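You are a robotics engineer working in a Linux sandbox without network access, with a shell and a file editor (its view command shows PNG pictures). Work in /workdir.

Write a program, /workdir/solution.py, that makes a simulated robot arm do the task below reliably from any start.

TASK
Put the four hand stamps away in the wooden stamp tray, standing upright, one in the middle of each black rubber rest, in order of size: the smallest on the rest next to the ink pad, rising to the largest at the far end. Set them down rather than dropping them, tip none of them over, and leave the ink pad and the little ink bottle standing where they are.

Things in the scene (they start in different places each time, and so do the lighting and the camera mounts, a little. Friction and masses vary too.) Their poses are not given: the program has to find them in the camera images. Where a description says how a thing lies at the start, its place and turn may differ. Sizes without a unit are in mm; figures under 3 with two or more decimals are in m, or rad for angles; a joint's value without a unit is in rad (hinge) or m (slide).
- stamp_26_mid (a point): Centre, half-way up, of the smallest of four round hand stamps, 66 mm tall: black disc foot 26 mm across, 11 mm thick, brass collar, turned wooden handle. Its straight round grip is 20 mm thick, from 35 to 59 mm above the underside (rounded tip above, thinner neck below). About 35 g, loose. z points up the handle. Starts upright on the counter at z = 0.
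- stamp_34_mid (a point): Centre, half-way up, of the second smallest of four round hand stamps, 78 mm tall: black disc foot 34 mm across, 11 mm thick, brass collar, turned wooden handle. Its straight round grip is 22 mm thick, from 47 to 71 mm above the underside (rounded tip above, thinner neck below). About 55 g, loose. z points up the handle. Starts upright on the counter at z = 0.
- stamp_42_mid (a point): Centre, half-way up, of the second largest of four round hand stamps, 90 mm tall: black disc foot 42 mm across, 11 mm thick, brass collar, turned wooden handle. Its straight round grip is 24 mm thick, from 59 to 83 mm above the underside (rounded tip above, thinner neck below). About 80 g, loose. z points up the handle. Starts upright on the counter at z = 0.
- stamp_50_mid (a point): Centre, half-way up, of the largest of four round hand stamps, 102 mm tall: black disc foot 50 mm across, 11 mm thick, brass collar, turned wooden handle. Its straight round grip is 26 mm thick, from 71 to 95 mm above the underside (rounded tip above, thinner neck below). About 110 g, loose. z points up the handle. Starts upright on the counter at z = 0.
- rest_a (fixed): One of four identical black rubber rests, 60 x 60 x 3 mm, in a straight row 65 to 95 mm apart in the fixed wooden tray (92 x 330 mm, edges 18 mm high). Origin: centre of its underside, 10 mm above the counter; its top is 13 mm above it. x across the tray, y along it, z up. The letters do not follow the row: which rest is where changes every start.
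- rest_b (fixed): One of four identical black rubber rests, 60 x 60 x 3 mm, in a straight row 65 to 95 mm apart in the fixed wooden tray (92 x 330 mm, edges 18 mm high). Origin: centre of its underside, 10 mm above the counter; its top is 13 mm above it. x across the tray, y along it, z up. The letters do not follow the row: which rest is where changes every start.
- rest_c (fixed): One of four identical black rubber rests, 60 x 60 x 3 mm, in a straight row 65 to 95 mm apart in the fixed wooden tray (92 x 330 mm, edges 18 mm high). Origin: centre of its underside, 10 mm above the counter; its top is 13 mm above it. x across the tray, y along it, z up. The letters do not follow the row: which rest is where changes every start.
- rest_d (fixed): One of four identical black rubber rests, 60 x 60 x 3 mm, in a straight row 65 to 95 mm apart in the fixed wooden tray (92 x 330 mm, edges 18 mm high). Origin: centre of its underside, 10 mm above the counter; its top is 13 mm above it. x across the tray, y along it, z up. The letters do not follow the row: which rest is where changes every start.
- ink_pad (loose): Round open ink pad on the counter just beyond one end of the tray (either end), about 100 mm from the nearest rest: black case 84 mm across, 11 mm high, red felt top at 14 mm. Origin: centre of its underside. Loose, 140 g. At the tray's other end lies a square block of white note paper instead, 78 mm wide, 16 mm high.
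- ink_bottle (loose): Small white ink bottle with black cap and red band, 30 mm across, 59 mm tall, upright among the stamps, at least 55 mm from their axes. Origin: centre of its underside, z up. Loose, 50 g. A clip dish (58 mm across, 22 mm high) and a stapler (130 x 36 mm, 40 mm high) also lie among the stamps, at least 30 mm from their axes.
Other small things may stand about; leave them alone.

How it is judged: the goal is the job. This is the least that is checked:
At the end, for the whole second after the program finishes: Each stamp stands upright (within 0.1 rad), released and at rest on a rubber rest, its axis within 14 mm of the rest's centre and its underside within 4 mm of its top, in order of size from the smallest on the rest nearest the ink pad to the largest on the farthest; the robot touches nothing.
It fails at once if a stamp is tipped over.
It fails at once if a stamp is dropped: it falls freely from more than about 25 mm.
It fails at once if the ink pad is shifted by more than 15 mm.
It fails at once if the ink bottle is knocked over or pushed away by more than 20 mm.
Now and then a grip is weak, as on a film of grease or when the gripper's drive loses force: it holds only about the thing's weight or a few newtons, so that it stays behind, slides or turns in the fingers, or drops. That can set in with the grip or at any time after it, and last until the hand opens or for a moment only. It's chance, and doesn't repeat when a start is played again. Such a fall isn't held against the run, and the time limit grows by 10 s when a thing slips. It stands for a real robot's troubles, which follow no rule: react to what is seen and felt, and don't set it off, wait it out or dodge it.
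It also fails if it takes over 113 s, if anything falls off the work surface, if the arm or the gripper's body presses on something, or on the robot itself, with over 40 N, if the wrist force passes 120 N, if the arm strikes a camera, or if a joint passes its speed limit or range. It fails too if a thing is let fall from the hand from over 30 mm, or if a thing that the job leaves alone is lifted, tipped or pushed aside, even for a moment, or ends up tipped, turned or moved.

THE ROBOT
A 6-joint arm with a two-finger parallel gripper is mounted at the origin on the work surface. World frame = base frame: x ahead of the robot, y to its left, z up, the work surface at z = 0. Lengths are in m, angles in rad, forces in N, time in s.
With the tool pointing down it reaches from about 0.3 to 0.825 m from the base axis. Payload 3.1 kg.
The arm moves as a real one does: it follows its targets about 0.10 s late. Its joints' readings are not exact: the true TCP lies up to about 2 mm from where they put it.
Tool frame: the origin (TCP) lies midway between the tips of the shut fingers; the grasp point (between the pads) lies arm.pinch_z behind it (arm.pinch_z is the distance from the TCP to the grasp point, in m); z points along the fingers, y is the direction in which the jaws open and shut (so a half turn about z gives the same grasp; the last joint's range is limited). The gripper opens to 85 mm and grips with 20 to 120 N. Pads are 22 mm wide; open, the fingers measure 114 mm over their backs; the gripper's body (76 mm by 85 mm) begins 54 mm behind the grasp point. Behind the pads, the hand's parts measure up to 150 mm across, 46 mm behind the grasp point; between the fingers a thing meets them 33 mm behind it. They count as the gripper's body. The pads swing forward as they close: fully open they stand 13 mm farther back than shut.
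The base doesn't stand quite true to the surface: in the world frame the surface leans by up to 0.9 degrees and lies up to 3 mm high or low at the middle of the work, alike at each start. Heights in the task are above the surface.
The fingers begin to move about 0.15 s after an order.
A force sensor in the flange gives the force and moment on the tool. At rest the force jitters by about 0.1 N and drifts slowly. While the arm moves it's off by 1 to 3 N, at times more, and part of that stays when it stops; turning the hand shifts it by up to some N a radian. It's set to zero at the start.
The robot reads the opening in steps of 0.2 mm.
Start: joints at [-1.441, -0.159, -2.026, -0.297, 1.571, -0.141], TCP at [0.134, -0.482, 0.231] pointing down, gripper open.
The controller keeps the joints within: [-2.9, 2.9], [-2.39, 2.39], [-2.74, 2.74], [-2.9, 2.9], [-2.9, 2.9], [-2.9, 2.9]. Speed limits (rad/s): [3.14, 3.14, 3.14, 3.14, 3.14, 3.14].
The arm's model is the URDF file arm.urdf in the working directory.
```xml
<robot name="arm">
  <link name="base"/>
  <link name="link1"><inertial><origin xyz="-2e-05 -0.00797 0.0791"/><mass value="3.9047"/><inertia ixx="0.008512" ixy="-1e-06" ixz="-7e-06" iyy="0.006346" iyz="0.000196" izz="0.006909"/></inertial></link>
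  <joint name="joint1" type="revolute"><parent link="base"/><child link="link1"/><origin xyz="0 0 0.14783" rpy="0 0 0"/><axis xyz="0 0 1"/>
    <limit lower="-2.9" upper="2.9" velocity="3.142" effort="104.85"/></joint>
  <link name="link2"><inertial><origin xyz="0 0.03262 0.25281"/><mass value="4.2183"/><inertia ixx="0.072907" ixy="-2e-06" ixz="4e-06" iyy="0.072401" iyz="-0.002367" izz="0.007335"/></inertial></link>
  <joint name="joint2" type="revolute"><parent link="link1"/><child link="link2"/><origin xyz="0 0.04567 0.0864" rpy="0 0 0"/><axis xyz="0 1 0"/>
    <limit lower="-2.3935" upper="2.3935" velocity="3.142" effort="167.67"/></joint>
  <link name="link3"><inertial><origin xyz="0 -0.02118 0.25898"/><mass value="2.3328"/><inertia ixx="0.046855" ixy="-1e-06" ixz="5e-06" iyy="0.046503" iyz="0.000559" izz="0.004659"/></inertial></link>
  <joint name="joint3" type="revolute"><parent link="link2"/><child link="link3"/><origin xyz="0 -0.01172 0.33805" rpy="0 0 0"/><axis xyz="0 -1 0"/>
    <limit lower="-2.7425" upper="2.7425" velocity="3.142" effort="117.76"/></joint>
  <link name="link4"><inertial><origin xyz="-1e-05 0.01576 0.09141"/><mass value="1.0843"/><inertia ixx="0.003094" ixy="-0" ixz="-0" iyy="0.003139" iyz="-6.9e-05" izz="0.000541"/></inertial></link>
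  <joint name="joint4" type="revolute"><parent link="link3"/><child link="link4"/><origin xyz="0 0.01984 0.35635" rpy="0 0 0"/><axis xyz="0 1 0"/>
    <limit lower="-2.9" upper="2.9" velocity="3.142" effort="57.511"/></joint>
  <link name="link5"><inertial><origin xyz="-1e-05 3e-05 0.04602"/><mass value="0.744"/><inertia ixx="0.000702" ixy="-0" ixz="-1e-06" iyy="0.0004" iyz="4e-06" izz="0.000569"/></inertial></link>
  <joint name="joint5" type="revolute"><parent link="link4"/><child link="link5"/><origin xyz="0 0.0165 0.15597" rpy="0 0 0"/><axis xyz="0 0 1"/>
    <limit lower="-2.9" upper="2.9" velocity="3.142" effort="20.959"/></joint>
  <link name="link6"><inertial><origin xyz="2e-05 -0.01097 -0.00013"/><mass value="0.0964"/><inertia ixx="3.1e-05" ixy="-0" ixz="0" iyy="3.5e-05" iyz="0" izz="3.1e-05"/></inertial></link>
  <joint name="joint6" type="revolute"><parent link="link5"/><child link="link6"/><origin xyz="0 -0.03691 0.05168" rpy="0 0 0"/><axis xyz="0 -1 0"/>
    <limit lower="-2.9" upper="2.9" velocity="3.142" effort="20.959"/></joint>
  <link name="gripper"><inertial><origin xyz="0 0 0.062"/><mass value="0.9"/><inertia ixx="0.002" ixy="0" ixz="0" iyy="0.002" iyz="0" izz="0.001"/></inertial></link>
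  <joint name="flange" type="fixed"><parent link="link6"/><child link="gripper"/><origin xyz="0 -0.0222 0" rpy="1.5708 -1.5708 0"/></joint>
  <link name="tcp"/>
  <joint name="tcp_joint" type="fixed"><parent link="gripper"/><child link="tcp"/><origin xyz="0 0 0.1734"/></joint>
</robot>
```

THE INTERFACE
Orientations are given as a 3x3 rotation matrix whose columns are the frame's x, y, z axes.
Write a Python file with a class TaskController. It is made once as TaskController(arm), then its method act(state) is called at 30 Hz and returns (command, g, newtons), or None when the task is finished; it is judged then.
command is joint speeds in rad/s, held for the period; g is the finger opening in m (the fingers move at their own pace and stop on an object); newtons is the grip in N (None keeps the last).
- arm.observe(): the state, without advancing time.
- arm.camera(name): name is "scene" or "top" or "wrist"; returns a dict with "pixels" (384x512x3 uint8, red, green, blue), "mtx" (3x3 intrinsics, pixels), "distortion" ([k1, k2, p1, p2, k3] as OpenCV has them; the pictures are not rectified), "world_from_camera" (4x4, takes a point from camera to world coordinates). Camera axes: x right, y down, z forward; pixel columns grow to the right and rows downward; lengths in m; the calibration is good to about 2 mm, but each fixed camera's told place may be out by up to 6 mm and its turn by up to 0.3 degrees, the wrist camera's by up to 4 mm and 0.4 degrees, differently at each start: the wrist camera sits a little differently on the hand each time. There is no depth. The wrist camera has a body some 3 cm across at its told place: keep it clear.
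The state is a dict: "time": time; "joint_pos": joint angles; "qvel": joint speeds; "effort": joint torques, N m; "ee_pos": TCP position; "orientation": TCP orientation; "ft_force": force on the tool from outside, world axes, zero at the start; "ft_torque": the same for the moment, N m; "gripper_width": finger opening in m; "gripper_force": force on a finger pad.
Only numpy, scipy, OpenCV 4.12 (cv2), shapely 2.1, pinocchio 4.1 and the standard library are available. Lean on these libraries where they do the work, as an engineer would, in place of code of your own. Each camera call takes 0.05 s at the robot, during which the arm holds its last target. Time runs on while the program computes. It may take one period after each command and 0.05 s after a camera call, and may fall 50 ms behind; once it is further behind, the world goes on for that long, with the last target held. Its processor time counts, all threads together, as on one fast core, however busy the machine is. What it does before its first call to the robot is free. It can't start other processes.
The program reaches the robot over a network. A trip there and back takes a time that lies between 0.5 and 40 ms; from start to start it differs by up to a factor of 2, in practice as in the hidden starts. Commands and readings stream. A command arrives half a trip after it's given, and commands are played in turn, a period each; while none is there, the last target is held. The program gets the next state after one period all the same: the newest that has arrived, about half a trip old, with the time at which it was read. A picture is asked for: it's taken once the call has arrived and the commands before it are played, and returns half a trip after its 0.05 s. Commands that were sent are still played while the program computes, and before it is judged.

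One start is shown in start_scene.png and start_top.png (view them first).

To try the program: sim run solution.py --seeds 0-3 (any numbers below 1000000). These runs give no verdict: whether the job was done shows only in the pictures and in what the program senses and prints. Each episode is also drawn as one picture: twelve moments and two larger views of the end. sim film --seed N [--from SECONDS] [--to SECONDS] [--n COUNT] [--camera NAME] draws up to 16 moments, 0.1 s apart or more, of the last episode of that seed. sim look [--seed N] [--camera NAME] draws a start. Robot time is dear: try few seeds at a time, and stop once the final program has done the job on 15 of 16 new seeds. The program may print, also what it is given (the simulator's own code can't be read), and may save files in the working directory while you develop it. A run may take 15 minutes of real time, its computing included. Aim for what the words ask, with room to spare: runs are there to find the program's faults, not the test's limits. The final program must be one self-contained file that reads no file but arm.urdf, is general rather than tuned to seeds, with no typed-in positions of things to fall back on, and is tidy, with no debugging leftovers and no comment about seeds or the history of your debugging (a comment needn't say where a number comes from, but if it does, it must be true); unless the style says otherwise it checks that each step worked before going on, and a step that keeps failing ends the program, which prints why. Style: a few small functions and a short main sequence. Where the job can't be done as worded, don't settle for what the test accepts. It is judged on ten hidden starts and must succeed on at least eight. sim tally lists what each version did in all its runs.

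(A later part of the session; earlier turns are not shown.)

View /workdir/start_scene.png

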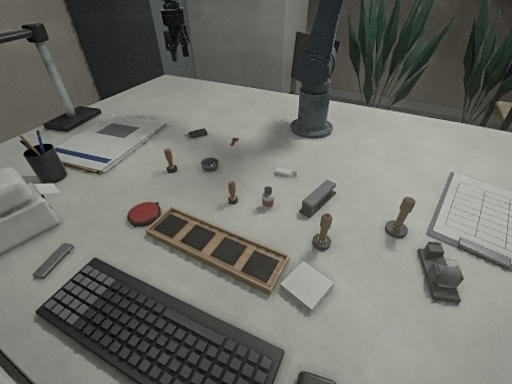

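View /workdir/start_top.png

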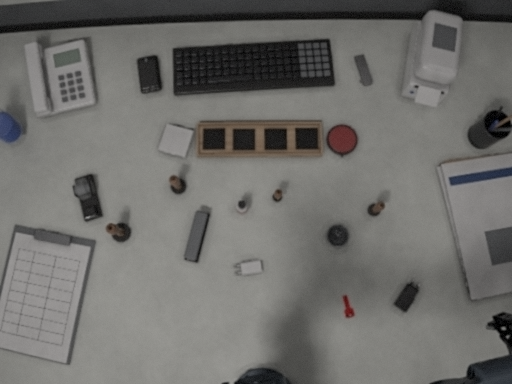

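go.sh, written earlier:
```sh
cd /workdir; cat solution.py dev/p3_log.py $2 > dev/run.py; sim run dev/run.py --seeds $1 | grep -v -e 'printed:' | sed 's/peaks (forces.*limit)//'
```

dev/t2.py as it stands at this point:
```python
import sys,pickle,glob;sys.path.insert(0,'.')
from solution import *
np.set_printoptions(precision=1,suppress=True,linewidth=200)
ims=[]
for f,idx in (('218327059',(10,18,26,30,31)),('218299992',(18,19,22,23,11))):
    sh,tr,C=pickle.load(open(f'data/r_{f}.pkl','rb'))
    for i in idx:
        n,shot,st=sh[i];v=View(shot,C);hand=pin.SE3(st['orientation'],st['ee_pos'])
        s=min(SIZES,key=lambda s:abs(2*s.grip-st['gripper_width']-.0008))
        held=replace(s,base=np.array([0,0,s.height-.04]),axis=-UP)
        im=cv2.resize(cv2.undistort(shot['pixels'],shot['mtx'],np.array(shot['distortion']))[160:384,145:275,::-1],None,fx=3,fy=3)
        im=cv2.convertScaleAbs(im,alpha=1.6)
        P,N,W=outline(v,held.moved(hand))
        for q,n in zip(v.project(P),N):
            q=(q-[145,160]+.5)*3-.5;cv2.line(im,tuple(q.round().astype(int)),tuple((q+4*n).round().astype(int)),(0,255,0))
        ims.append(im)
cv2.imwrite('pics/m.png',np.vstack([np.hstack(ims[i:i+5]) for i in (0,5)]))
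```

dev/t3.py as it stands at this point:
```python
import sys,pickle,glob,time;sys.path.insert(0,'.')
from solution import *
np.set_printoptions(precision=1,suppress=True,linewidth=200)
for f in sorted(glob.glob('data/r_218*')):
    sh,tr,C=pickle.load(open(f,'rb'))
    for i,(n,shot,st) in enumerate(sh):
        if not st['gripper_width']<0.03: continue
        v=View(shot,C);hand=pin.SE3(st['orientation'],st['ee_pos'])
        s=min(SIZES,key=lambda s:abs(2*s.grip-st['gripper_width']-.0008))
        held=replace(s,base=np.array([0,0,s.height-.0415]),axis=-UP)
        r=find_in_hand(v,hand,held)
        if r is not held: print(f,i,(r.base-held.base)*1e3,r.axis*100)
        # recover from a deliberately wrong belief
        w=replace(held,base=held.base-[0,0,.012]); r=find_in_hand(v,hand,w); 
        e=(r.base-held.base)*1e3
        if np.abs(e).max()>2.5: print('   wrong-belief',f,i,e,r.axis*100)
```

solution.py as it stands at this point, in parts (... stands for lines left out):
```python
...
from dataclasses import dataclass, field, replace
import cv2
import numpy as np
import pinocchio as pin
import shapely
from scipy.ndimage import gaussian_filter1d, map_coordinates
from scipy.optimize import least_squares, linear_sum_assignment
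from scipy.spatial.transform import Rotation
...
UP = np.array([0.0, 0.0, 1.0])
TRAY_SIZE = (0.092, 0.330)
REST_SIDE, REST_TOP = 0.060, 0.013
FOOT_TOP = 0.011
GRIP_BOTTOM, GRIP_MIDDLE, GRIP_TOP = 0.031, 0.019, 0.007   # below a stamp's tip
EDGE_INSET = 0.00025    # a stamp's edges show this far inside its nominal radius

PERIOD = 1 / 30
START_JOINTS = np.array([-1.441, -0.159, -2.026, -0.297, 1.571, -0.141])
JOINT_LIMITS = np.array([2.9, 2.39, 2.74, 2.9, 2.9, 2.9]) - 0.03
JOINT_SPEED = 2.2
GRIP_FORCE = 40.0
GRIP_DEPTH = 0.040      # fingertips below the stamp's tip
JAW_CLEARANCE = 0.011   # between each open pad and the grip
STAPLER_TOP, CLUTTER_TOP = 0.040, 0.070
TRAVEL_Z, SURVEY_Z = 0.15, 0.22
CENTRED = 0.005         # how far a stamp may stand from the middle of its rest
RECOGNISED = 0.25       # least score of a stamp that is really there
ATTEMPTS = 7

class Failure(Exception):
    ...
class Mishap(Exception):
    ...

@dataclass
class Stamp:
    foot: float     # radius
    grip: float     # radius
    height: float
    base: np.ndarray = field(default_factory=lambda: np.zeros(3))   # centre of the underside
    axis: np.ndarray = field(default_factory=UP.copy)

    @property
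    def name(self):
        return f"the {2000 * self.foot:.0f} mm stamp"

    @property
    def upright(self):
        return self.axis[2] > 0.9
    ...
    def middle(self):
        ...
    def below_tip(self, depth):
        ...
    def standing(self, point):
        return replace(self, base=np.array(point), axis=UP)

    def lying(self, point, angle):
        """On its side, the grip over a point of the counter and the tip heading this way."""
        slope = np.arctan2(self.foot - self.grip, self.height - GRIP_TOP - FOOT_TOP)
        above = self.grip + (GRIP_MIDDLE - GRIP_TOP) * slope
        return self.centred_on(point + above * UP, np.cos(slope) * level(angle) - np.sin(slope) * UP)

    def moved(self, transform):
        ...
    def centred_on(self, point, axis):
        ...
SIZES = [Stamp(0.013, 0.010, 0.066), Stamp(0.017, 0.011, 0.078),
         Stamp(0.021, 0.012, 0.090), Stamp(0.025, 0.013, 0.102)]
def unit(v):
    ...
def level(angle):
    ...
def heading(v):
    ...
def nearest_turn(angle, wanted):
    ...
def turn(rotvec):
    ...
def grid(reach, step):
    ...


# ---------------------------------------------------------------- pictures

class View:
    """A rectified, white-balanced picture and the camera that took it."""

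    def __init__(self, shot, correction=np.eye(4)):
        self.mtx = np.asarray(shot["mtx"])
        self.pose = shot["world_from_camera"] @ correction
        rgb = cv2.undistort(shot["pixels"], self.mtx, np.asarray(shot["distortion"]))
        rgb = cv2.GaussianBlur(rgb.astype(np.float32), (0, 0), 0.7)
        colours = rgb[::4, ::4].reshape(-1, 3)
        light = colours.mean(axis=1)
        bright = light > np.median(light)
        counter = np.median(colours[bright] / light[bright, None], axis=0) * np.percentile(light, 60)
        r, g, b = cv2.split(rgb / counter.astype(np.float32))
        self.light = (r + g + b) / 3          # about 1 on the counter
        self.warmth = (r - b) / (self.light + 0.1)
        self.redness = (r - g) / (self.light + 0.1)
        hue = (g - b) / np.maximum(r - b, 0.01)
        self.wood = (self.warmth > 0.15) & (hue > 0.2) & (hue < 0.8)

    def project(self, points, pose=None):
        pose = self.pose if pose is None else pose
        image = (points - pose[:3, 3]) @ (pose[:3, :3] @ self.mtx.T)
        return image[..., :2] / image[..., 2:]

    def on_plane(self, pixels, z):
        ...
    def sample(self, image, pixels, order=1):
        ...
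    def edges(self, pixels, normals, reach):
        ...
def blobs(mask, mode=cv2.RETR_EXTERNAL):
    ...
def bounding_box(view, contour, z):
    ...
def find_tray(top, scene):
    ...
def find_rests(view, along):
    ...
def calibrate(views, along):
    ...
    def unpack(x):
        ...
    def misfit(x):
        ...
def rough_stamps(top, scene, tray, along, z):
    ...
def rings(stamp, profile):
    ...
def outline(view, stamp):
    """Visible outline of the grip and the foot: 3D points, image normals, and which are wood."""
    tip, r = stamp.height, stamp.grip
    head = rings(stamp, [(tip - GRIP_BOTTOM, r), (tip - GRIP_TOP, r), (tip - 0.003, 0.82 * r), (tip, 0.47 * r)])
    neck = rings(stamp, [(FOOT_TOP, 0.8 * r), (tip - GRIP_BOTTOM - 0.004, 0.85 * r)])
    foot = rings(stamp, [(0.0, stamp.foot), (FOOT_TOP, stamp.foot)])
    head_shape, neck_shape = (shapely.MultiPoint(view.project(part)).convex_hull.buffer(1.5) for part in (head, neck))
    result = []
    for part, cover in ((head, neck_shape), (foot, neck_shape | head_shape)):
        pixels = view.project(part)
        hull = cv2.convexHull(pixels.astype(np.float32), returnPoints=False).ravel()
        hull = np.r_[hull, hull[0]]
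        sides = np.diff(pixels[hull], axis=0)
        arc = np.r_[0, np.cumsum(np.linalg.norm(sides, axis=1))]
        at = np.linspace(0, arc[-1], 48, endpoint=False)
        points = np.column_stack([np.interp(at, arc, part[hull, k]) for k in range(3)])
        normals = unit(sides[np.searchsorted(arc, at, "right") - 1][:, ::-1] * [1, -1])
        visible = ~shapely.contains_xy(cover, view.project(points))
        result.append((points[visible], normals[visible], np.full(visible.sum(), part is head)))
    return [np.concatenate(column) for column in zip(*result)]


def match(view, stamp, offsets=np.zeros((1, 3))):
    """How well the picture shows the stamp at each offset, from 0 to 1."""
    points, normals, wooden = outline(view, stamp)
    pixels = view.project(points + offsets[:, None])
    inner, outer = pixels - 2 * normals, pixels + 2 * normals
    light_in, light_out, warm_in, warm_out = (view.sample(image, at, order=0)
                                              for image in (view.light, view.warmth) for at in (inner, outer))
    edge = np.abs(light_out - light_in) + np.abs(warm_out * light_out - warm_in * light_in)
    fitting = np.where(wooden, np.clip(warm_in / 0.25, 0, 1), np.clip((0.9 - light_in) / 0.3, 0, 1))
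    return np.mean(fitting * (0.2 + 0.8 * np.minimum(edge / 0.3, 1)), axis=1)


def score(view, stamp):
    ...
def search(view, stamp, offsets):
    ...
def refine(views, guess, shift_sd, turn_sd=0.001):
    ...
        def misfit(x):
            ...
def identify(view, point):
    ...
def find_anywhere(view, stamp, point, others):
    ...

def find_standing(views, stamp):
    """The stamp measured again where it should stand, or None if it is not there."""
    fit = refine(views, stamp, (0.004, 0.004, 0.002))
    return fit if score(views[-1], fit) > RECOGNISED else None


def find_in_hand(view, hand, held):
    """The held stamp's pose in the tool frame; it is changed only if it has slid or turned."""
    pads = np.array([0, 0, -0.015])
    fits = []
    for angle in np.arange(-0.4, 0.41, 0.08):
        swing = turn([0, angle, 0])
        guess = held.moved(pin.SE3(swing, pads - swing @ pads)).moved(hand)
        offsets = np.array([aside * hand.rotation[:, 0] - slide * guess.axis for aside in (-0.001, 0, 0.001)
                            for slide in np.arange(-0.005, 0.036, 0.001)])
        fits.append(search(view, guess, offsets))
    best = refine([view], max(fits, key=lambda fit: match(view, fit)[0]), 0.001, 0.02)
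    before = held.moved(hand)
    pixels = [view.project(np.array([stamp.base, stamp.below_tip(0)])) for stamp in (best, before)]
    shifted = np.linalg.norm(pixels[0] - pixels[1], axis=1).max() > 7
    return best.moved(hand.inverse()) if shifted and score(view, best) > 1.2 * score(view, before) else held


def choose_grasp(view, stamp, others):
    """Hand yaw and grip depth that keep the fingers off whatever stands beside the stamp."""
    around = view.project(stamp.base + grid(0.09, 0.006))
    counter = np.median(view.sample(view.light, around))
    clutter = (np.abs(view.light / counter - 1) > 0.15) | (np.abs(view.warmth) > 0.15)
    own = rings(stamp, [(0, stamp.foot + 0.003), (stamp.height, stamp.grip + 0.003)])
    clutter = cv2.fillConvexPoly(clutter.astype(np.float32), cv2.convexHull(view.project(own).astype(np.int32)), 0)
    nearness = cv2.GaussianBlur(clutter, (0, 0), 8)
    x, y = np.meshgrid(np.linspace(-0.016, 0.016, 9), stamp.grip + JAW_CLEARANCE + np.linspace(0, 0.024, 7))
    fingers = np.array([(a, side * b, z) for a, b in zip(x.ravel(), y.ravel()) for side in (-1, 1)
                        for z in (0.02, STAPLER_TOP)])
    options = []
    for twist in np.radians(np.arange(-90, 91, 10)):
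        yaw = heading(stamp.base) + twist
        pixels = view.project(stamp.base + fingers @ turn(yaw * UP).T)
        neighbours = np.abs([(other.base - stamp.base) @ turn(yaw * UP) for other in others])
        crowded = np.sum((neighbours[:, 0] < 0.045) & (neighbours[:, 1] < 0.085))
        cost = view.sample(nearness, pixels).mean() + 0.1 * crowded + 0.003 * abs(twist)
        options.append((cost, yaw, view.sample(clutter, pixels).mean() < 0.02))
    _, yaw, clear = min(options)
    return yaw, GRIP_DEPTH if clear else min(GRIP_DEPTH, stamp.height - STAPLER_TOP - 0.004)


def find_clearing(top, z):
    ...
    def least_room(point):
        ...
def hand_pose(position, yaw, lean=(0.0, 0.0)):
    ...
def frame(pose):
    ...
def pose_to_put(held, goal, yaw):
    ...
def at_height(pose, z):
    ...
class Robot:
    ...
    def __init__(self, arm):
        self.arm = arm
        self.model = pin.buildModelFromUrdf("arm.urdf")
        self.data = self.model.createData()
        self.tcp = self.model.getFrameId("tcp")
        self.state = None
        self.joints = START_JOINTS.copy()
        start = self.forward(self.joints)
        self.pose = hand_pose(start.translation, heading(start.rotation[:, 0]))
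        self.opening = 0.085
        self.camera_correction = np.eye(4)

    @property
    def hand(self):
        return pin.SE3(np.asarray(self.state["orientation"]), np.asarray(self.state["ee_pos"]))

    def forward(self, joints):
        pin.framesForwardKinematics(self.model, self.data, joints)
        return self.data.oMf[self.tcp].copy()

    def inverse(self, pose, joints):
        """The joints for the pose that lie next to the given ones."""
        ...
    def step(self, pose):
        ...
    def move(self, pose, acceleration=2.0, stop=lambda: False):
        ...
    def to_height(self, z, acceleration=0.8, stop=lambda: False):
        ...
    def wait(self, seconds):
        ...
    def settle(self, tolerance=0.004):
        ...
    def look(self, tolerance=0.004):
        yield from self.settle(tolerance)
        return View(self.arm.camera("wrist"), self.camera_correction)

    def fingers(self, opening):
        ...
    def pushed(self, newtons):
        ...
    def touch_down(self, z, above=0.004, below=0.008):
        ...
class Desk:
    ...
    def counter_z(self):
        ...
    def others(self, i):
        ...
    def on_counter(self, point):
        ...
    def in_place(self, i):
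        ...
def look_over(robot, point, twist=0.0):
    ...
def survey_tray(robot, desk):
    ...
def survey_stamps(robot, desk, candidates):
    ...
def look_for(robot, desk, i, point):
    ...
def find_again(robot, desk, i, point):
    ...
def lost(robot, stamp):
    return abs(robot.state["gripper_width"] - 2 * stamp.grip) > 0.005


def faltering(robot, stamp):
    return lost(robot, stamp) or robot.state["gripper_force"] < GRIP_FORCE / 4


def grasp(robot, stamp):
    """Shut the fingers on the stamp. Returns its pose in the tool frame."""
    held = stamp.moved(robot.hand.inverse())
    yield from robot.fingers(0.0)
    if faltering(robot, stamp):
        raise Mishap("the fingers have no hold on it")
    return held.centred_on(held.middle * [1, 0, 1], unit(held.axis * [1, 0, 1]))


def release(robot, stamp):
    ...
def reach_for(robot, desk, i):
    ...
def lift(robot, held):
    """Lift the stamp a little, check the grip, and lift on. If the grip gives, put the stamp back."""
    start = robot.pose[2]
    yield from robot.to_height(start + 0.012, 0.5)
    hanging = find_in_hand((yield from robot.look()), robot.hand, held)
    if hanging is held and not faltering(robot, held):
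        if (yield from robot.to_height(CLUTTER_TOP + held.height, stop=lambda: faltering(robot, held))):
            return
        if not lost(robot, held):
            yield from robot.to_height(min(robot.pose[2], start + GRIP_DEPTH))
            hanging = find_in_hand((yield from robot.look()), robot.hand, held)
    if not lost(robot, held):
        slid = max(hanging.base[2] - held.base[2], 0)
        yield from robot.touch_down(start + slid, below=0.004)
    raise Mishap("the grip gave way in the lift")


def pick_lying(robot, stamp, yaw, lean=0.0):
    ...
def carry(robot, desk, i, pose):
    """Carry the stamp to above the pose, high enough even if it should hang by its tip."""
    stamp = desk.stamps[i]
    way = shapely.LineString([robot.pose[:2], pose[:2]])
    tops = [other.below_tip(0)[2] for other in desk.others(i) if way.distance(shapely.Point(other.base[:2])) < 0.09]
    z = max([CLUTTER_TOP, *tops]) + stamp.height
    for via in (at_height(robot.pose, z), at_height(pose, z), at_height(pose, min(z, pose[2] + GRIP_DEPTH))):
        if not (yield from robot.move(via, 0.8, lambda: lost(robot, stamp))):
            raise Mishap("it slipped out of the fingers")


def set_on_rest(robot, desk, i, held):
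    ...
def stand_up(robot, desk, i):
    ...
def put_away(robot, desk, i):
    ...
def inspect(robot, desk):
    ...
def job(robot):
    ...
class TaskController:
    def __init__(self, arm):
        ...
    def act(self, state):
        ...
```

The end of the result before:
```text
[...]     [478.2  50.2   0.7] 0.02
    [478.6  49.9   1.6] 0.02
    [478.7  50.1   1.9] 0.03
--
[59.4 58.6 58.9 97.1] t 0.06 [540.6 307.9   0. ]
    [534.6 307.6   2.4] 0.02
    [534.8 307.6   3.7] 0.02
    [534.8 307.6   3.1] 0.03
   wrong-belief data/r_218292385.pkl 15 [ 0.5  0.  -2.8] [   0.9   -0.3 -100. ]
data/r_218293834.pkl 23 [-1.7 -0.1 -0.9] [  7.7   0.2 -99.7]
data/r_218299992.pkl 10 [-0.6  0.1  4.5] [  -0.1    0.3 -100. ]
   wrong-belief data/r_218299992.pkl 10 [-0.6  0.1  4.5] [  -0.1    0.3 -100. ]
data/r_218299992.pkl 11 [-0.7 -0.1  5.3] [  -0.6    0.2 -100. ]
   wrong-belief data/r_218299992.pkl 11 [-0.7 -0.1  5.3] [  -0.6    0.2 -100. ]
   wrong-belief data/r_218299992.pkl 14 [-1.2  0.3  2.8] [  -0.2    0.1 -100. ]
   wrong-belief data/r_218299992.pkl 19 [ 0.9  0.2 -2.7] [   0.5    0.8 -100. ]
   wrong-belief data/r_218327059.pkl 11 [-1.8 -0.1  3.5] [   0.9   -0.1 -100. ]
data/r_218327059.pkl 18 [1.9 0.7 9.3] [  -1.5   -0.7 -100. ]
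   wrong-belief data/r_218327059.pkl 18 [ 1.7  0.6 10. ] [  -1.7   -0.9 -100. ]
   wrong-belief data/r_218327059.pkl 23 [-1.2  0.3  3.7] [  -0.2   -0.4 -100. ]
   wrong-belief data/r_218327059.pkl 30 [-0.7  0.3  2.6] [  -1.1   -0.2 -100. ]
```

```bash
cd /workdir; python - <<'E'
s=open('solution.py').read()
def rep(a,b):
    global s
    assert s.count(a)==1,(s.count(a),a)
    s=s.replace(a,b)
i=s.index("def lost(");j=s.index("def grasp(")
s=s[:i]+s[j:]
rep('''    def forward(self''','''    def empty(self):
        return self.state["gripper_width"] < 0.008

    def faltering(self):
        return self.empty() or self.state["gripper_force"] < GRIP_FORCE / 4

    def forward(self''')
rep("    if faltering(robot, stamp):\n",'''    if robot.faltering() or abs(robot.state["gripper_width"] - 2 * stamp.grip) > 0.005:\n''')
s=s.replace("lambda: faltering(robot, held)","robot.faltering").replace("faltering(robot, held)","robot.faltering()").replace("lambda: lost(robot, stamp)","robot.empty").replace("lost(robot, held)","robot.empty()")
open('solution.py','w').write(s)
E
cat > dev/p4_drop.py <<'E'
import random as _r
_TC3 = TaskController
_carry = carry
_D = {'n': 0, 'until': -1, 'when': None, 'k': _r.Random(_tm.time_ns()).randrange(4)}
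def carry(robot, desk, i, pose):
    if _D['n'] == _D['k']: _D['when'] = robot.state['time'] + _r.Random(_tm.time_ns()).uniform(0.3, 1.6)
    _D['n'] += 1
    yield from _carry(robot, desk, i, pose)
_su = stand_up
def stand_up(robot, desk, i):
    print('  stand_up t=%.1f' % robot.state['time'], _mm(desk.stamps[i].middle), desk.stamps[i].axis.round(2), 'clearing', _mm(find_clearing(desk.top, 0)))
    yield from _su(robot, desk, i)
class TaskController(_TC3):
    def act(s, st):
        r = super().act(st)
        if r and _D['when'] and _D['when'] < st['time'] < _D['when'] + 0.15:
            if _D['until'] < 0: print('  FORCED DROP t=%.1f' % st['time'], _mm(st['ee_pos'])); _D['until'] = 1
            return r[0], 0.04, r[2]
        return r
E
sh dev/go.sh 4-6 dev/p4_drop.py
```

```text
seed 4: stopped at 113.01 s: out of time (113.01 s, 0.82 s of it while the program computed)
  : {'wrist_N': 25.06, 'joint_speed': 0.69}
      INHAND the 42 mm stamp [-0.3  0.  49.5] -> [-2.   0.1 54. ] [ 0.01  0.01 -1.  ] 0.41
    26.4 s, the 42 mm stamp: the grip gave way in the lift.
      INHAND the 42 mm stamp [-0.4  0.  49.3] -> [-1.6  0.2 53.8] [ 0.01  0.   -1.  ] 0.43
    34.0 s, the 42 mm stamp: the grip gave way in the lift.
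      INHAND the 42 mm stamp [-0.4  0.  49.4] -> [-1.4  0.  54. ] [ 0.  0. -1.] 0.40
    41.5 s, the 42 mm stamp: the grip gave way in the lift.
      INHAND the 42 mm stamp [-0.4  0.  49.4] -> [-1.4  0.  54.1] [ 0.    0.01 -1.  ] 0.40
    49.0 s, the 42 mm stamp: the grip gave way in the lift.
      INHAND the 42 mm stamp [-0.4  0.  49.3] -> [-1.5 -0.1 54.7] [ 0.  0. -1.] 0.41
    56.5 s, the 42 mm stamp: the grip gave way in the lift.
      INHAND the 42 mm stamp [-0.5  0.  49.3] -> [-1.6 -0.1 54.7] [ 0.    0.01 -1.  ] 0.38
    64.0 s, the 42 mm stamp: the grip gave way in the lift.
      FORCED DROP t=83.3 [444.1  78.9 179.4]
    83.8 s, the 34 mm stamp: it slipped out of the fingers.
      anywhere (array([412.5, -58.3,  16.7]), array([ 0.83, -0.55, -0.11]), np.float64(0.47))
      stand_up t=87.3 [460.4 -91.3   8.8] [ 0.83 -0.55 -0.11] clearing [ 347.6 -126.9    0. ]
      anywhere (array([367.1, -71.6,  20. ]), array([-0.34, -0.93, -0.15]), np.float64(0.62))
      stand_up t=102.7 [ 346.9 -126.9   11.2] [-0.34 -0.94 -0.08] clearing [ 347.6 -126.9    0. ]
    log data/r_218631200.pkl t=111.0
seed 5: ran (98.78 s, 1.18 s of it while the program computed)
  : {'wrist_N': 12.32, 'joint_speed': 0.69}
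      FORCED DROP t=49.7 [590.6 107.3 170. ]
    50.2 s, the 26 mm stamp: it slipped out of the fingers.
      anywhere (array([602.2, 237.1,  17.1]), array([-0.19,  0.98,  0.01]), np.float64(0.61))
      stand_up t=54.7 [594.9 281.3  23.9] [-0.19  0.98 -0.01] clearing [267.3 336.8   0. ]
      anywhere (array([304.7, 306.8,  15.7]), array([-0.78,  0.63, -0.05]), np.float64(0.71))
      stand_up t=69.2 [268.3 336.6  14.3] [-0.78  0.63 -0.06] clearing [267.3 336.8   0. ]
      anywhere (array([262.6, 337.4,  -2.9]), array([ 0., -0.,  1.]), np.float64(0.89))
    All four stamps stand on their rests.
    log data/r_218616050.pkl t=97.3
    id[86 45] id[87 36] id[86 27] id[68 46] G50:0.1/0.71 H50:0.2/0.60 P50:0.9/0.61 G42:0.9/0.73 H42:0.3/0.73 P42:1.7/0.35 G34:0.2/0.74 H34:0.3/0.77 P34:0.3/0.45 G26:0.3/0.86 H26:0.5/0.65 P26:None G26:0.4/0.86 H26:0.4/0.54 P26:0.3/0.44 P26:1.7/0.45 P34:2.5/0.47 P42:2.6/0.57 P50:1.6/0.52
    weak force samples 13
seed 6: ran (64.42 s, 0.23 s of it while the program computed)
  : {'wrist_N': 4.89, 'joint_speed': 0.68}
      INHAND the 50 mm stamp [ 0.3  0.  59.8] -> [-0.4  0.4 63.9] [ 0.  0. -1.] 0.46
    15.3 s, the 50 mm stamp: the grip gave way in the lift.
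      INHAND the 50 mm stamp [ 0.5  0.  60.5] -> [-0.3  0.3 64.5] [ 0.    0.01 -1.  ] 0.43
    22.9 s, the 50 mm stamp: the grip gave way in the lift.
      INHAND the 50 mm stamp [ 0.3  0.  60.7] -> [-0.6  0.4 64.7] [ 0.  0. -1.] 0.43
    30.4 s, the 50 mm stamp: the grip gave way in the lift.
      INHAND the 50 mm stamp [ 0.5  0.  60.6] -> [-0.4  0.3 64.8] [-0.    0.01 -1.  ] 0.43
    38.0 s, the 50 mm stamp: the grip gave way in the lift.
      INHAND the 50 mm stamp [ 0.4  0.  60.7] -> [-0.4  0.3 64.8] [-0.  0. -1.] 0.42
    45.6 s, the 50 mm stamp: the grip gave way in the lift.
      INHAND the 50 mm stamp [ 0.3  0.  60.7] -> [-0.6  0.5 64.8] [-0.  0. -1.] 0.42
    53.1 s, the 50 mm stamp: the grip gave way in the lift.
      INHAND the 50 mm stamp [ 0.3  0.  60.6] -> [-0.6  0.5 64.7] [-0.  0. -1.] 0.44
    60.7 s, the 50 mm stamp: the grip gave way in the lift.
    Stopped: the 50 mm stamp could not be put away in 7 attempts.
    log data/r_218566861.pkl t=63.0
    id[85 28] id[90 25] id[89 34] id[75 29] G50:0.8/0.90 H50:0.6/0.79 P50:0.5/0.79 G50:0.1/0.88 H50:0.5/0.84 P50:0.4/0.80 G50:0.0/0.90 H50:0.4/0.87 P50:0.5/0.77 G50:0.1/0.88 H50:0.4/0.90 P50:0.3/0.78 G50:0.1/0.87 H50:0.4/0.93 P50:0.4/0.78 G50:0.1/0.90 H50:0.4/0.92 P50:0.5/0.77 G50:0.1/0.90 H50:0.4/0.92 P50:0.6/0.79
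    weak force samples 7
seed 4 drawn, picture: /workdir/pics/film_13_4.png
seed 5 drawn, picture: /workdir/pics/film_13_5.png
seed 6 drawn, picture: /workdir/pics/film_13_6.png
3 run
```

```bash
cd /workdir; cat > dev/t2.py <<'E'
import sys,pickle,glob;sys.path.insert(0,'.')
from solution import *
np.set_printoptions(precision=1,suppress=True,linewidth=200)
ims=[]
for f,idx,s,z in (('218566861',(10,11,14,15),SIZES[3],.0606),('218631200',(15,16,19,20),SIZES[2],.0493)):
    sh,tr,C=pickle.load(open(f'data/r_{f}.pkl','rb'));print(C[:3,3]*1e3)
    for i in idx:
        n,shot,st=sh[i];v=View(shot,C);hand=pin.SE3(st['orientation'],st['ee_pos'])
        print(i,st['time'],st['ee_pos']*1e3,st['gripper_width'],st['gripper_force'],(np.linalg.inv(hand.homogeneous)@shot['world_from_camera'])[:3,3]*1e3)
        held=replace(s,base=np.array([0,0,z]),axis=-UP)
        im=cv2.resize(cv2.undistort(shot['pixels'],shot['mtx'],np.array(shot['distortion']))[160:384,135:285,::-1],None,fx=3,fy=3)
        im=cv2.convertScaleAbs(im,alpha=1.6)
        P,N,W=outline(v,held.moved(hand))
        for q,n in zip(v.project(P),N):
            q=(q-[135,160]+.5)*3-.5;cv2.line(im,tuple(q.round().astype(int)),tuple((q+4*n).round().astype(int)),(0,255,0))
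        ims.append(im)
cv2.imwrite('pics/m.png',np.vstack([np.hstack(ims[i:i+4]) for i in (0,4)]))
E
python dev/t2.py
```

View /workdir/pics/m.png

```bash
cd /workdir; sim film --seed 5 --from 49 --to 85 --n 16
```

```text
[-0.1 -0.4 -0.1]
10 12.6 [ 558.8 -170.6   64.2] 0.048015 0.0 [  79.6   20.2 -143.7]
11 13.775 [ 557.1 -169.6   73.4] 0.024915 39.257678389549255 [  79.6   20.3 -144.1]
14 20.1333 [ 559.  -171.1   65. ] 0.048015 0.0 [  79.6   20.2 -143.8]
15 21.3083 [ 557.3 -169.9   74.2] 0.024915 39.259328842163086 [  79.6   20.3 -144.1]
[0.5 1.  0.1]
15 23.6917 [ 461.4 -112.    48.8] 0.046035 0.0 [  79.6   20.2 -143.8]
16 24.8583 [ 459.5 -111.9   58.6] 0.022935 39.151153564453125 [  79.6   20.3 -143.9]
19 31.225 [ 460.9 -112.7   48.4] 0.046035 0.0 [  79.6   20.2 -143.8]
20 32.3917 [ 459.4 -112.3   58.6] 0.022935 39.10857617855072 [  79.6   20.2 -143.9]
```

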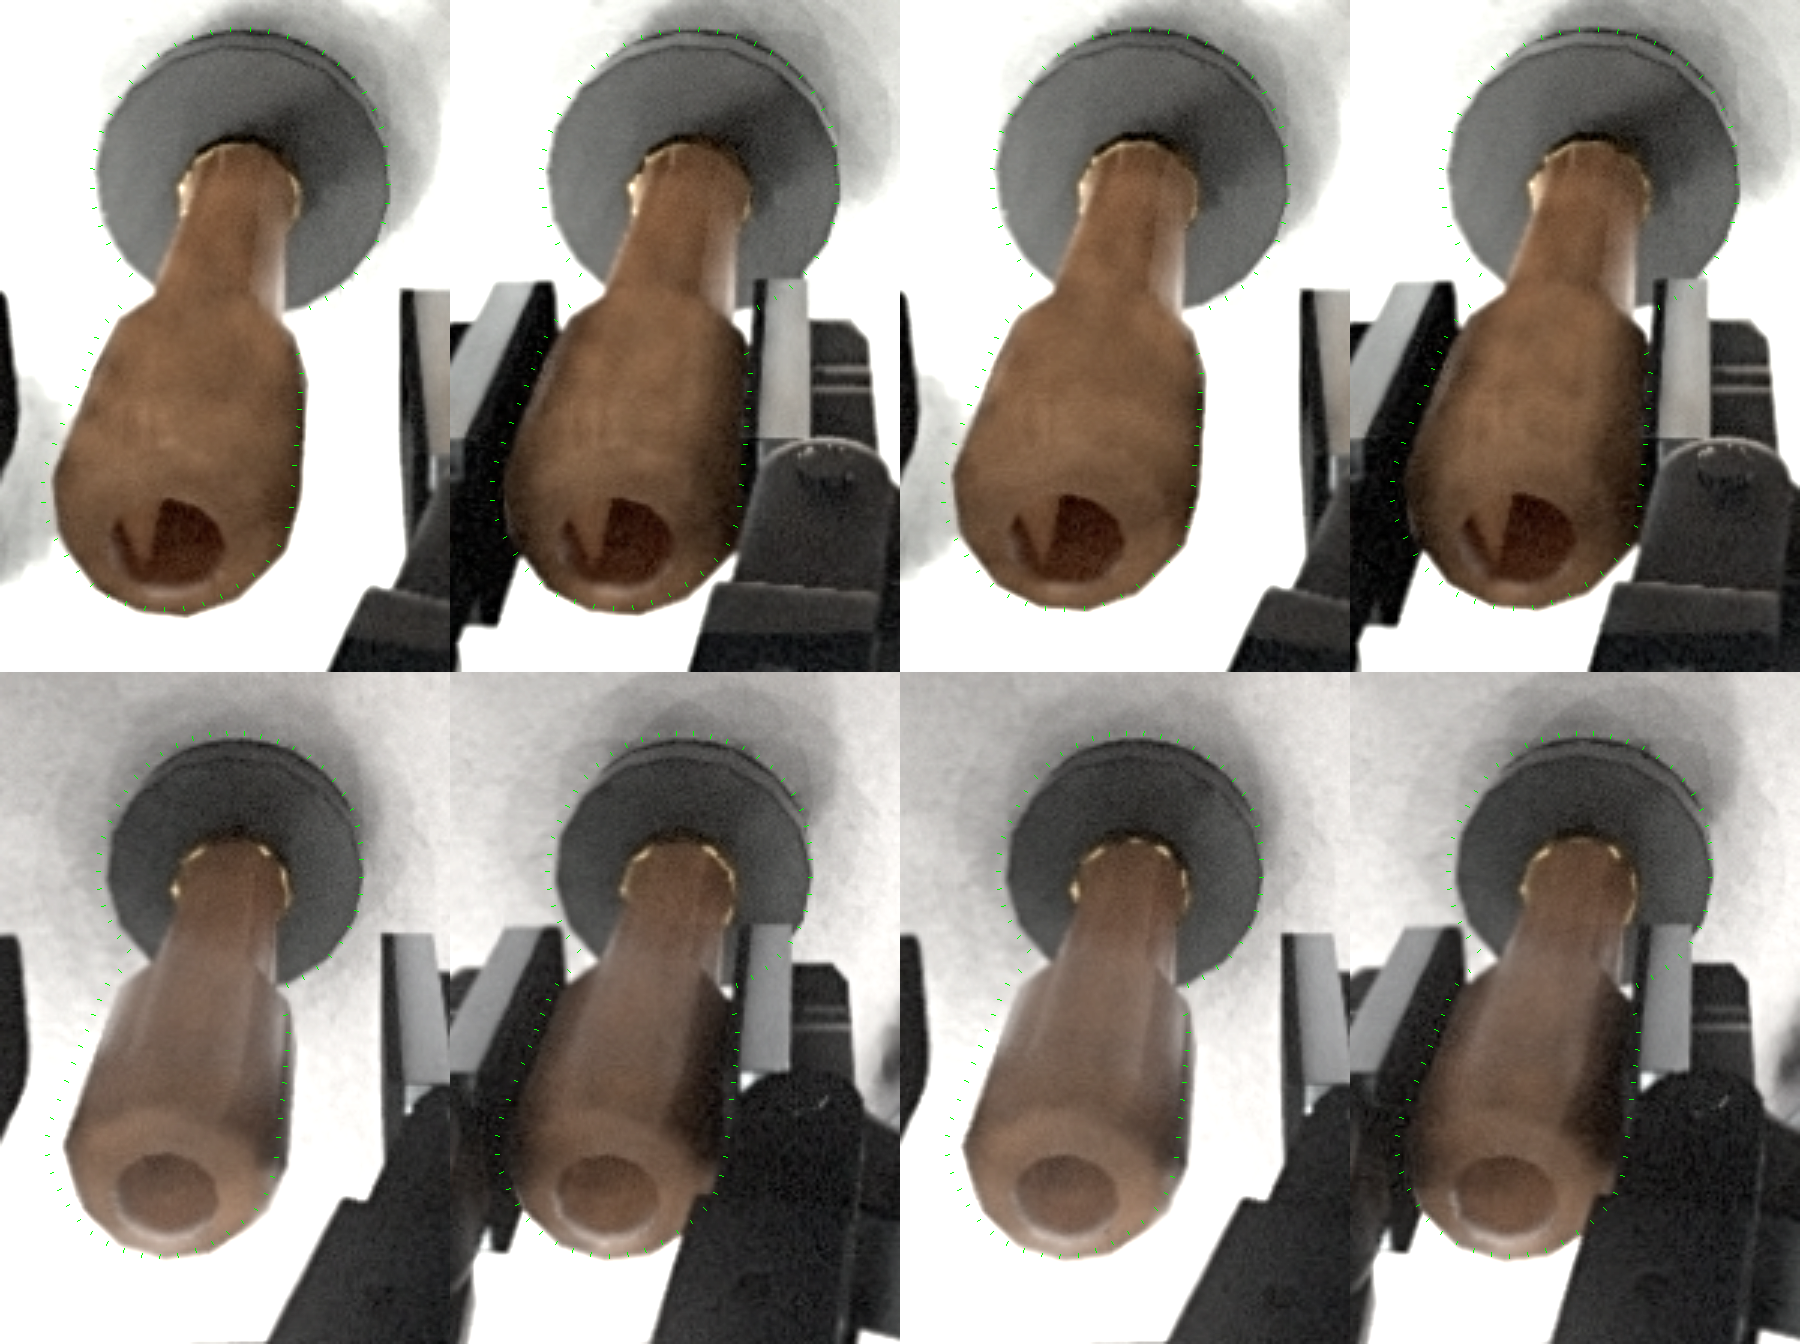

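```text
picture: /workdir/pics/part_0_5.png
```

```bash
cd /workdir; python - <<'E'
s=open('solution.py').read()
def rep(a,b):
    global s
    assert s.count(a)==1,(s.count(a),a)
    s=s.replace(a,b)
rep("    axis: np.ndarray = field(default_factory=UP.copy)\n","    axis: np.ndarray = field(default_factory=UP.copy)\n    gripped: bool = False\n")
rep("replace(self, base=np.array(point), axis=UP)","replace(self, base=np.array(point), axis=UP, gripped=False)")
rep("return self.centred_on(point + above * UP,","return self.standing(point).centred_on(point + above * UP,")
rep("held = stamp.moved(robot.hand.inverse())","held = replace(stamp, gripped=True).moved(robot.hand.inverse())")
rep('''        result.append((points[vis''','''        if stamp.gripped:       # the fingers hide or shade the grip's sides and the foot's far half
            visible &= normals[:, 1] > 0.7 if part is head else normals[:, 1] < 0
        result.append((points[vis''')
rep('''    return np.mean(fitting * (0.2 + 0.8 * np.minimum(edge / 0.3, 1)), axis=1)''','''    weights = np.where(wooden, (~wooden).sum(), wooden.sum()) + 1      # grip and foot count alike
    return np.average(fitting * (0.2 + 0.8 * np.minimum(edge / 0.3, 1)), axis=1, weights=weights)''')
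open('solution.py','w').write(s)
E
cat > dev/t3.py <<'E'
import sys,pickle,glob,time;sys.path.insert(0,'.')
from solution import *
import solution
np.set_printoptions(precision=1,suppress=True,linewidth=200)
N=0;errs=[]
for f in sorted(glob.glob('data/r_21[89]*')):
    sh,tr,C=pickle.load(open(f,'rb'));held=None
    for i,(n,shot,st) in enumerate(sh):
        hand=pin.SE3(st['orientation'],st['ee_pos']);w=st['gripper_width']
        if n!='wrist':continue
        if 0.04<w<0.05 and st['ee_pos'][2]<0.085:
            s=min(SIZES,key=lambda s:abs(2*s.grip+.022-w))
            h=refine([View(shot,C)],s.standing(hand.translation-[0,0,s.height-.04]),.003).moved(hand.inverse())
            held=replace(h,gripped=True).centred_on(h.middle*[1,0,1],unit(h.axis*[1,0,1]))
        if not w<0.03 or held is None: continue
        v=View(shot,C);N+=1
        for dz in (-.001,0,.001):
          h=replace(held,base=held.base+[0,0,dz]);r=find_in_hand(v,hand,h)
          if r is not h: print(f,i,dz,(r.base-held.base)*1e3,r.axis*100)
        for dz,a in ((.008,0),(.02,0),(0,.2),(0.01,-.2)):
            w=replace(held,base=held.base-[0,0,dz]); w=w.centred_on(w.middle,turn([0,a,0])@w.axis) ; r=find_in_hand(v,hand,w)
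            e=(r.base-held.base)*1e3;errs.append(np.r_[e,r.axis[0]*100])
            if np.abs(e).max()>4: print('   wrong-belief',dz,a,f,i,e,r.axis*100)
print(N,np.mean(errs,0),np.std(errs,0))
E
python dev/t3.py
```

View /workdir/pics/part_0_5.png

```text
   wrong-belief 0.01 -0.2 data/r_218566861.pkl 11 [-0.5  0.4  4.9] [ -4.5  -0.2 -99.9]
   wrong-belief 0.01 -0.2 data/r_218566861.pkl 15 [-0.5  0.3  4.8] [ -4.4  -0.1 -99.9]
   wrong-belief 0.01 -0.2 data/r_218566861.pkl 19 [-0.5  0.4  4.3] [ -4.1  -0.1 -99.9]
   wrong-belief 0.01 -0.2 data/r_218566861.pkl 23 [-0.6  0.3  4.8] [ -4.4  -0.1 -99.9]
   wrong-belief 0.01 -0.2 data/r_218566861.pkl 27 [-0.4  0.4  4.3] [ -4.1  -0.1 -99.9]
   wrong-belief 0.01 -0.2 data/r_218566861.pkl 31 [-0.4  0.4  4.4] [ -4.1  -0.2 -99.9]
   wrong-belief 0.01 -0.2 data/r_218566861.pkl 35 [-0.5  0.3  4.9] [ -4.4  -0.1 -99.9]
   wrong-belief 0.01 -0.2 data/r_218616050.pkl 11 [-0.7 -0.9  4.2] [ -3.6   0.4 -99.9]
data/r_218616050.pkl 17 -0.001 [-1.1  0.2  4.7] [  -0.1   -0.2 -100. ]
   wrong-belief 0.01 -0.2 data/r_218616050.pkl 17 [-4.  -1.2  5.9] [   2.2    1.2 -100. ]
   wrong-belief 0.01 -0.2 data/r_218616050.pkl 21 [-1.  -0.4  4. ] [ -3.7  -0.2 -99.9]
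   wrong-belief 0 0.2 data/r_218616050.pkl 22 [26.1 -1.1 -0.9] [-42.4   1.2 -90.6]
   wrong-belief 0.01 -0.2 data/r_218616050.pkl 22 [ 2.5  0.5 -5.1] [-11.9  -1.3 -99.3]
   wrong-belief 0.01 -0.2 data/r_218616050.pkl 26 [-1.6 -0.2  4.9] [ -4.8  -0.8 -99.9]
   wrong-belief 0.02 0 data/r_218616050.pkl 35 [-3.8 -0.5  9.7] [  9.3   0.4 -99.6]
   wrong-belief 0 0.2 data/r_218616050.pkl 35 [-3.2 -0.3  7.6] [ 11.3  -0.2 -99.4]
   wrong-belief 0.01 -0.2 data/r_218616050.pkl 35 [-2.2 -0.2  6.6] [ -4.    0.3 -99.9]
data/r_218616050.pkl 36 -0.001 [-15.8  -1.5   6.2] [ 31.6   2.1 -94.8]
data/r_218616050.pkl 36 0.001 [-17.4  -1.    8.1] [ 31.5   1.3 -94.9]
   wrong-belief 0.008 0 data/r_218616050.pkl 36 [-9.3 -0.2 -9.1] [ 24.3   1.  -97. ]
   wrong-belief 0.02 0 data/r_218616050.pkl 36 [-16.7  -0.8   6.4] [ 31.9   1.4 -94.7]
   wrong-belief 0 0.2 data/r_218616050.pkl 36 [28.5 -0.1  4.3] [-50.1  -0.3 -86.5]
   wrong-belief 0.01 -0.2 data/r_218616050.pkl 36 [-17.8  -1.4  11.1] [ 28.4   1.6 -95.9]
   wrong-belief 0.01 -0.2 data/r_218631200.pkl 11 [-0.5 -0.   4.2] [ -3.7  -0.7 -99.9]
   wrong-belief 0.01 -0.2 data/r_218631200.pkl 12 [-1.1  0.2  4.5] [  -2.9   -0.6 -100. ]
   wrong-belief 0.02 0 data/r_218631200.pkl 16 [-1.2 -0.   4.9] [   0.2   -0.2 -100. ]
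   wrong-belief 0.01 -0.2 data/r_218631200.pkl 16 [-0.8  0.1  4.2] [ -4.   -0.5 -99.9]
   wrong-belief 0.01 -0.2 data/r_218631200.pkl 20 [-0.5  0.2  4.2] [ -4.3  -0.8 -99.9]
   wrong-belief 0.008 0 data/r_218631200.pkl 24 [-0.5 -0.1  4. ] [   0.5   -0.  -100. ]
   wrong-belief 0.02 0 data/r_218631200.pkl 24 [-0.5 -0.   4. ] [   0.5   -0.1 -100. ]
   wrong-belief 0.02 0 data/r_218631200.pkl 28 [-0.5 -0.   4.1] [   0.5    0.1 -100. ]
   wrong-belief 0.02 0 data/r_218631200.pkl 32 [-0.4 -0.   4.1] [   0.6   -0.1 -100. ]
   wrong-belief 0.02 0 data/r_218631200.pkl 36 [-0.2 -0.   4.1] [   0.3   -0.  -100. ]
data/r_218631200.pkl 40 0 [-0.4 -0.   4.1] [   0.5   -0.1 -100. ]
   wrong-belief 0.008 0 data/r_218631200.pkl 40 [-0.4 -0.   4.1] [   0.5   -0.  -100. ]
   wrong-belief 0.02 0 data/r_218631200.pkl 40 [-0.4 -0.   4.1] [   0.6   -0.1 -100. ]
data/r_218631200.pkl 41 -0.001 [ 1.2 -0.1 -4. ] [  -2.2   -0.5 -100. ]
data/r_218631200.pkl 41 0.001 [ 1.1 -0.2 -4. ] [  -2.2   -0.4 -100. ]
   wrong-belief 0.008 0 data/r_218631200.pkl 41 [ 1.2 -0.1 -4. ] [  -2.2   -0.4 -100. ]
   wrong-belief 0.02 0 data/r_218631200.pkl 41 [-13.6   0.1 -12.9] [ 23.4  -0.1 -97.2]
   wrong-belief 0 0.2 data/r_218631200.pkl 41 [ 1.3 -0.1 -4.1] [  -2.5   -0.5 -100. ]
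   wrong-belief 0.01 -0.2 data/r_218631200.pkl 41 [-14.1   0.  -11.4] [ 19.8   0.  -98. ]
data/r_218631200.pkl 45 -0.001 [-1.3  0.1  4.7] [   0.1   -0.7 -100. ]
   wrong-belief 0.02 0 data/r_218631200.pkl 45 [-1.3  0.1  4.7] [   0.1   -0.7 -100. ]
   wrong-belief 0.01 -0.2 data/r_218631200.pkl 45 [-2.  -0.2  7.4] [  -2.9    0.2 -100. ]
27 [-0.6  0.2  1.1  0.1] [5.  0.4 3.6 9. ]
```

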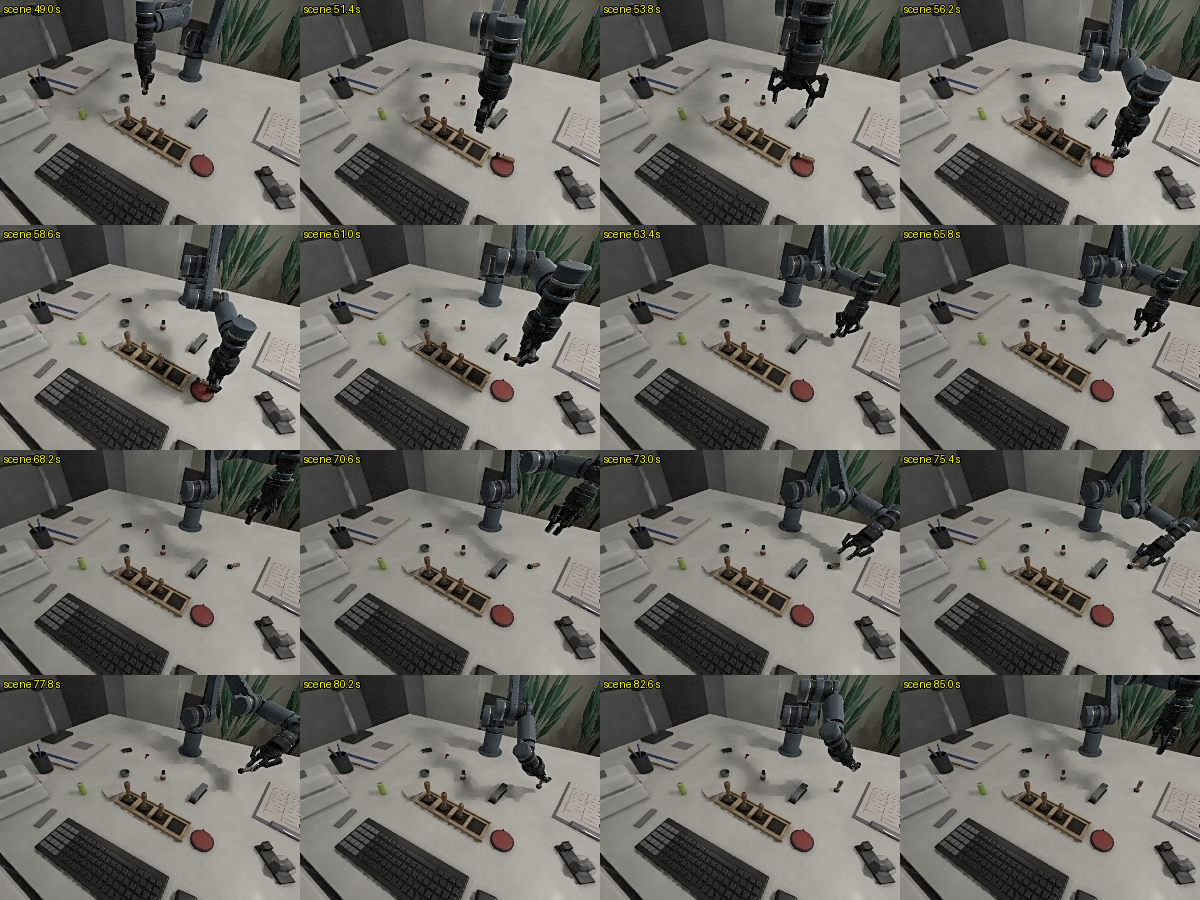

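```bash
cd /workdir; python - <<'E'
s=open('solution.py').read()
def rep(a,b):
    global s
    assert s.count(a)==1,(s.count(a),a)
    s=s.replace(a,b)
def between(a,b,new):
    global s
    i=s.index(a);j=s.index(b,i);s=s[:i]+new+s[j:]
rep("    gripped: bool = False\n","")
rep(", gripped=False)",")")
rep("return self.standing(point).centred_on(point + above * UP,","return self.centred_on(point + above * UP,")
rep("replace(stamp, gripped=True).moved","stamp.moved")
between("        if stamp.gripped:","        result.append((points[vis","")
between("    weights = np.where(wooden","\n\n\ndef score","    return np.mean(fitting * (0.2 + 0.8 * np.minimum(edge / 0.3, 1)), axis=1)")
between("def find_in_hand","def choose_grasp",'''def appearance(view, points):
    """Brightness and colour at the points, scaled so that a dot product is a correlation."""
    pixels = view.project(points)
    values = [view.sample(image, pixels) for image in (view.light, view.warmth * view.light)]
    return unit(np.concatenate([value - value.mean(axis=-1, keepdims=True) for value in values], axis=-1))


def find_in_hand(view, held, reference):
    """The held stamp's pose in the tool frame, changed only if it has clearly slid or turned.

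    Its tip and its collar are compared with the picture taken just before the fingers shut.
    """
    disc = grid(1, 0.125)
    disc = disc[np.linalg.norm(disc, axis=1) <= 1]
    patches = [held.below_tip(0.001) + 0.7 * held.grip * disc,
               held.base + (FOOT_TOP + 0.002) * held.axis + [0.7 * held.grip, 0, 0] + 0.005 * disc]
    slide, angle, aside = (a.ravel() for a in np.meshgrid(
        np.arange(-0.004, 0.036, 0.001), np.arange(-0.4, 0.41, 0.025), (-0.001, 0, 0.001)))
    swing = turn(np.outer(angle, [0, 1, 0]))
    shift = PADS + swing @ -PADS + slide[:, None] * swing[:, :, 2] + np.outer(aside, [0, 1, 0])
    likeness = sum(appearance(view, view.from_tool(patch @ swing.transpose(0, 2, 1) + shift[:, None]))
                   @ appearance(reference, reference.from_tool(patch)) for patch in patches) / 2
    best = np.argmax(likeness)
    unmoved = likeness[(np.abs(slide) < 0.0025) & (np.abs(angle) < 0.04)].max()
    if likeness[best] < max(unmoved + 0.15, 0.6):
        return held
    return held.moved(pin.SE3(swing[best], shift[best] * [1, 0, 1]))


''')
rep('''    def __init__(self, shot, correction=np.eye(4)):
''','''    def __init__(self, shot, correction=np.eye(4), hand=None):
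        self.hand = hand
''')
rep('''    def project(self''','''    def from_tool(self, points):
        return points @ self.hand.rotation.T + self.hand.translation

    def project(self''')
rep('''        return View(self.arm.camera("wrist"), self.camera_correction)''','''        shot = self.arm.camera("wrist")
        if self.camera_mount is None:
            self.camera_mount = self.hand.inverse() * pin.SE3(shot["world_from_camera"])
        hand = pin.SE3(shot["world_from_camera"]) * self.camera_mount.inverse()
        return View(shot, self.camera_correction, hand)''')
rep("        self.camera_correction = np.eye(4)\n","        self.camera_correction = np.eye(4)\n        self.camera_mount = None\n")
rep("JAW_CLEARANCE =","PADS = np.array([0, 0, -0.015])     # where a stamp turns in the fingers, in the tool frame\nJAW_CLEARANCE =")
open('solution.py','w').write(s)
E
cat > dev/t3.py <<'E'
import sys,pickle,glob,time;sys.path.insert(0,'.')
from solution import *
import solution
np.set_printoptions(precision=1,suppress=True,linewidth=200)
src=open('solution.py').read().replace("    if likeness[best] < max(","    print('%.2f %.2f  slide %.0f ang %.2f'%(likeness[best],unmoved,slide[best]*1e3,angle[best]),end=' ')\n    if likeness[best] < max(")
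exec(src)
for f in sorted(glob.glob(sys.argv[1])):
    sh,tr,C=pickle.load(open(f,'rb'));held=None
    for i,(n,shot,st) in enumerate(sh):
        hand=pin.SE3(st['orientation'],st['ee_pos']);w=st['gripper_width']
        if n!='wrist':continue
        if i==2: M=hand.inverse()*pin.SE3(shot['world_from_camera'])
        v=View(shot,C,pin.SE3(shot['world_from_camera'])*M.inverse())
        if 0.04<w<0.05 and st['ee_pos'][2]<0.085:
            s=min(SIZES,key=lambda s:abs(2*s.grip+.022-w));ref=v
            h=refine([v],s.standing(hand.translation-[0,0,s.height-.04]),.003).moved(hand.inverse())
            held=h.centred_on(h.middle*[1,0,1],unit(h.axis*[1,0,1]))
        if not w<0.03 or held is None: continue
        t=time.time();r=find_in_hand(v,held,ref);print(f,i,'z %.0f'%(st['ee_pos'][2]*1e3),'MOVED'*(r is not held),'%.2f'%(time.time()-t))
E
python dev/t3.py 'data/r_21[89]*'
```

```text
0.97 0.97  slide 0 ang 0.00 data/r_218566861.pkl 11 z 73  0.20
0.96 0.96  slide 0 ang 0.00 data/r_218566861.pkl 15 z 74  0.16
0.96 0.96  slide 0 ang 0.00 data/r_218566861.pkl 19 z 74  0.16
0.96 0.96  slide 0 ang 0.00 data/r_218566861.pkl 23 z 74  0.16
0.95 0.95  slide 0 ang 0.00 data/r_218566861.pkl 27 z 74  0.16
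0.96 0.96  slide 0 ang 0.00 data/r_218566861.pkl 31 z 74  0.17
0.97 0.97  slide 0 ang 0.00 data/r_218566861.pkl 35 z 74  0.19
0.92 0.92  slide -1 ang 0.00 data/r_218616050.pkl 11 z 71  0.18
0.76 0.76  slide 0 ang 0.00 data/r_218616050.pkl 12 z 113  0.17
0.91 0.91  slide 0 ang 0.00 data/r_218616050.pkl 16 z 55  0.17
0.85 0.74  slide 4 ang 0.00 data/r_218616050.pkl 17 z 100  0.17
0.92 0.92  slide 0 ang 0.00 data/r_218616050.pkl 21 z 46  0.16
0.79 0.79  slide 0 ang 0.00 data/r_218616050.pkl 22 z 89  0.17
0.77 0.77  slide -1 ang 0.03 data/r_218616050.pkl 26 z 34  0.17
0.94 0.94  slide 0 ang 0.00 data/r_218616050.pkl 35 z 37  0.16
0.84 0.84  slide 0 ang 0.00 data/r_218616050.pkl 36 z 79  0.24
0.91 0.91  slide 0 ang 0.00 data/r_218631200.pkl 11 z 69  0.21
0.67 0.67  slide -3 ang 0.03 data/r_218631200.pkl 12 z 114  0.16
0.92 0.92  slide 0 ang 0.00 data/r_218631200.pkl 16 z 59  0.17
0.92 0.92  slide 0 ang 0.00 data/r_218631200.pkl 20 z 59  0.17
0.87 0.87  slide 0 ang 0.00 data/r_218631200.pkl 24 z 59  0.18
0.84 0.84  slide 0 ang 0.00 data/r_218631200.pkl 28 z 59  0.19
0.83 0.83  slide 0 ang 0.03 data/r_218631200.pkl 32 z 59  0.18
0.83 0.83  slide 0 ang 0.03 data/r_218631200.pkl 36 z 59  0.16
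0.81 0.81  slide 0 ang 0.03 data/r_218631200.pkl 40 z 59  0.16
0.65 0.65  slide 0 ang 0.03 data/r_218631200.pkl 41 z 103  0.17
0.83 0.83  slide -2 ang 0.03 data/r_218631200.pkl 45 z 45  0.17
```

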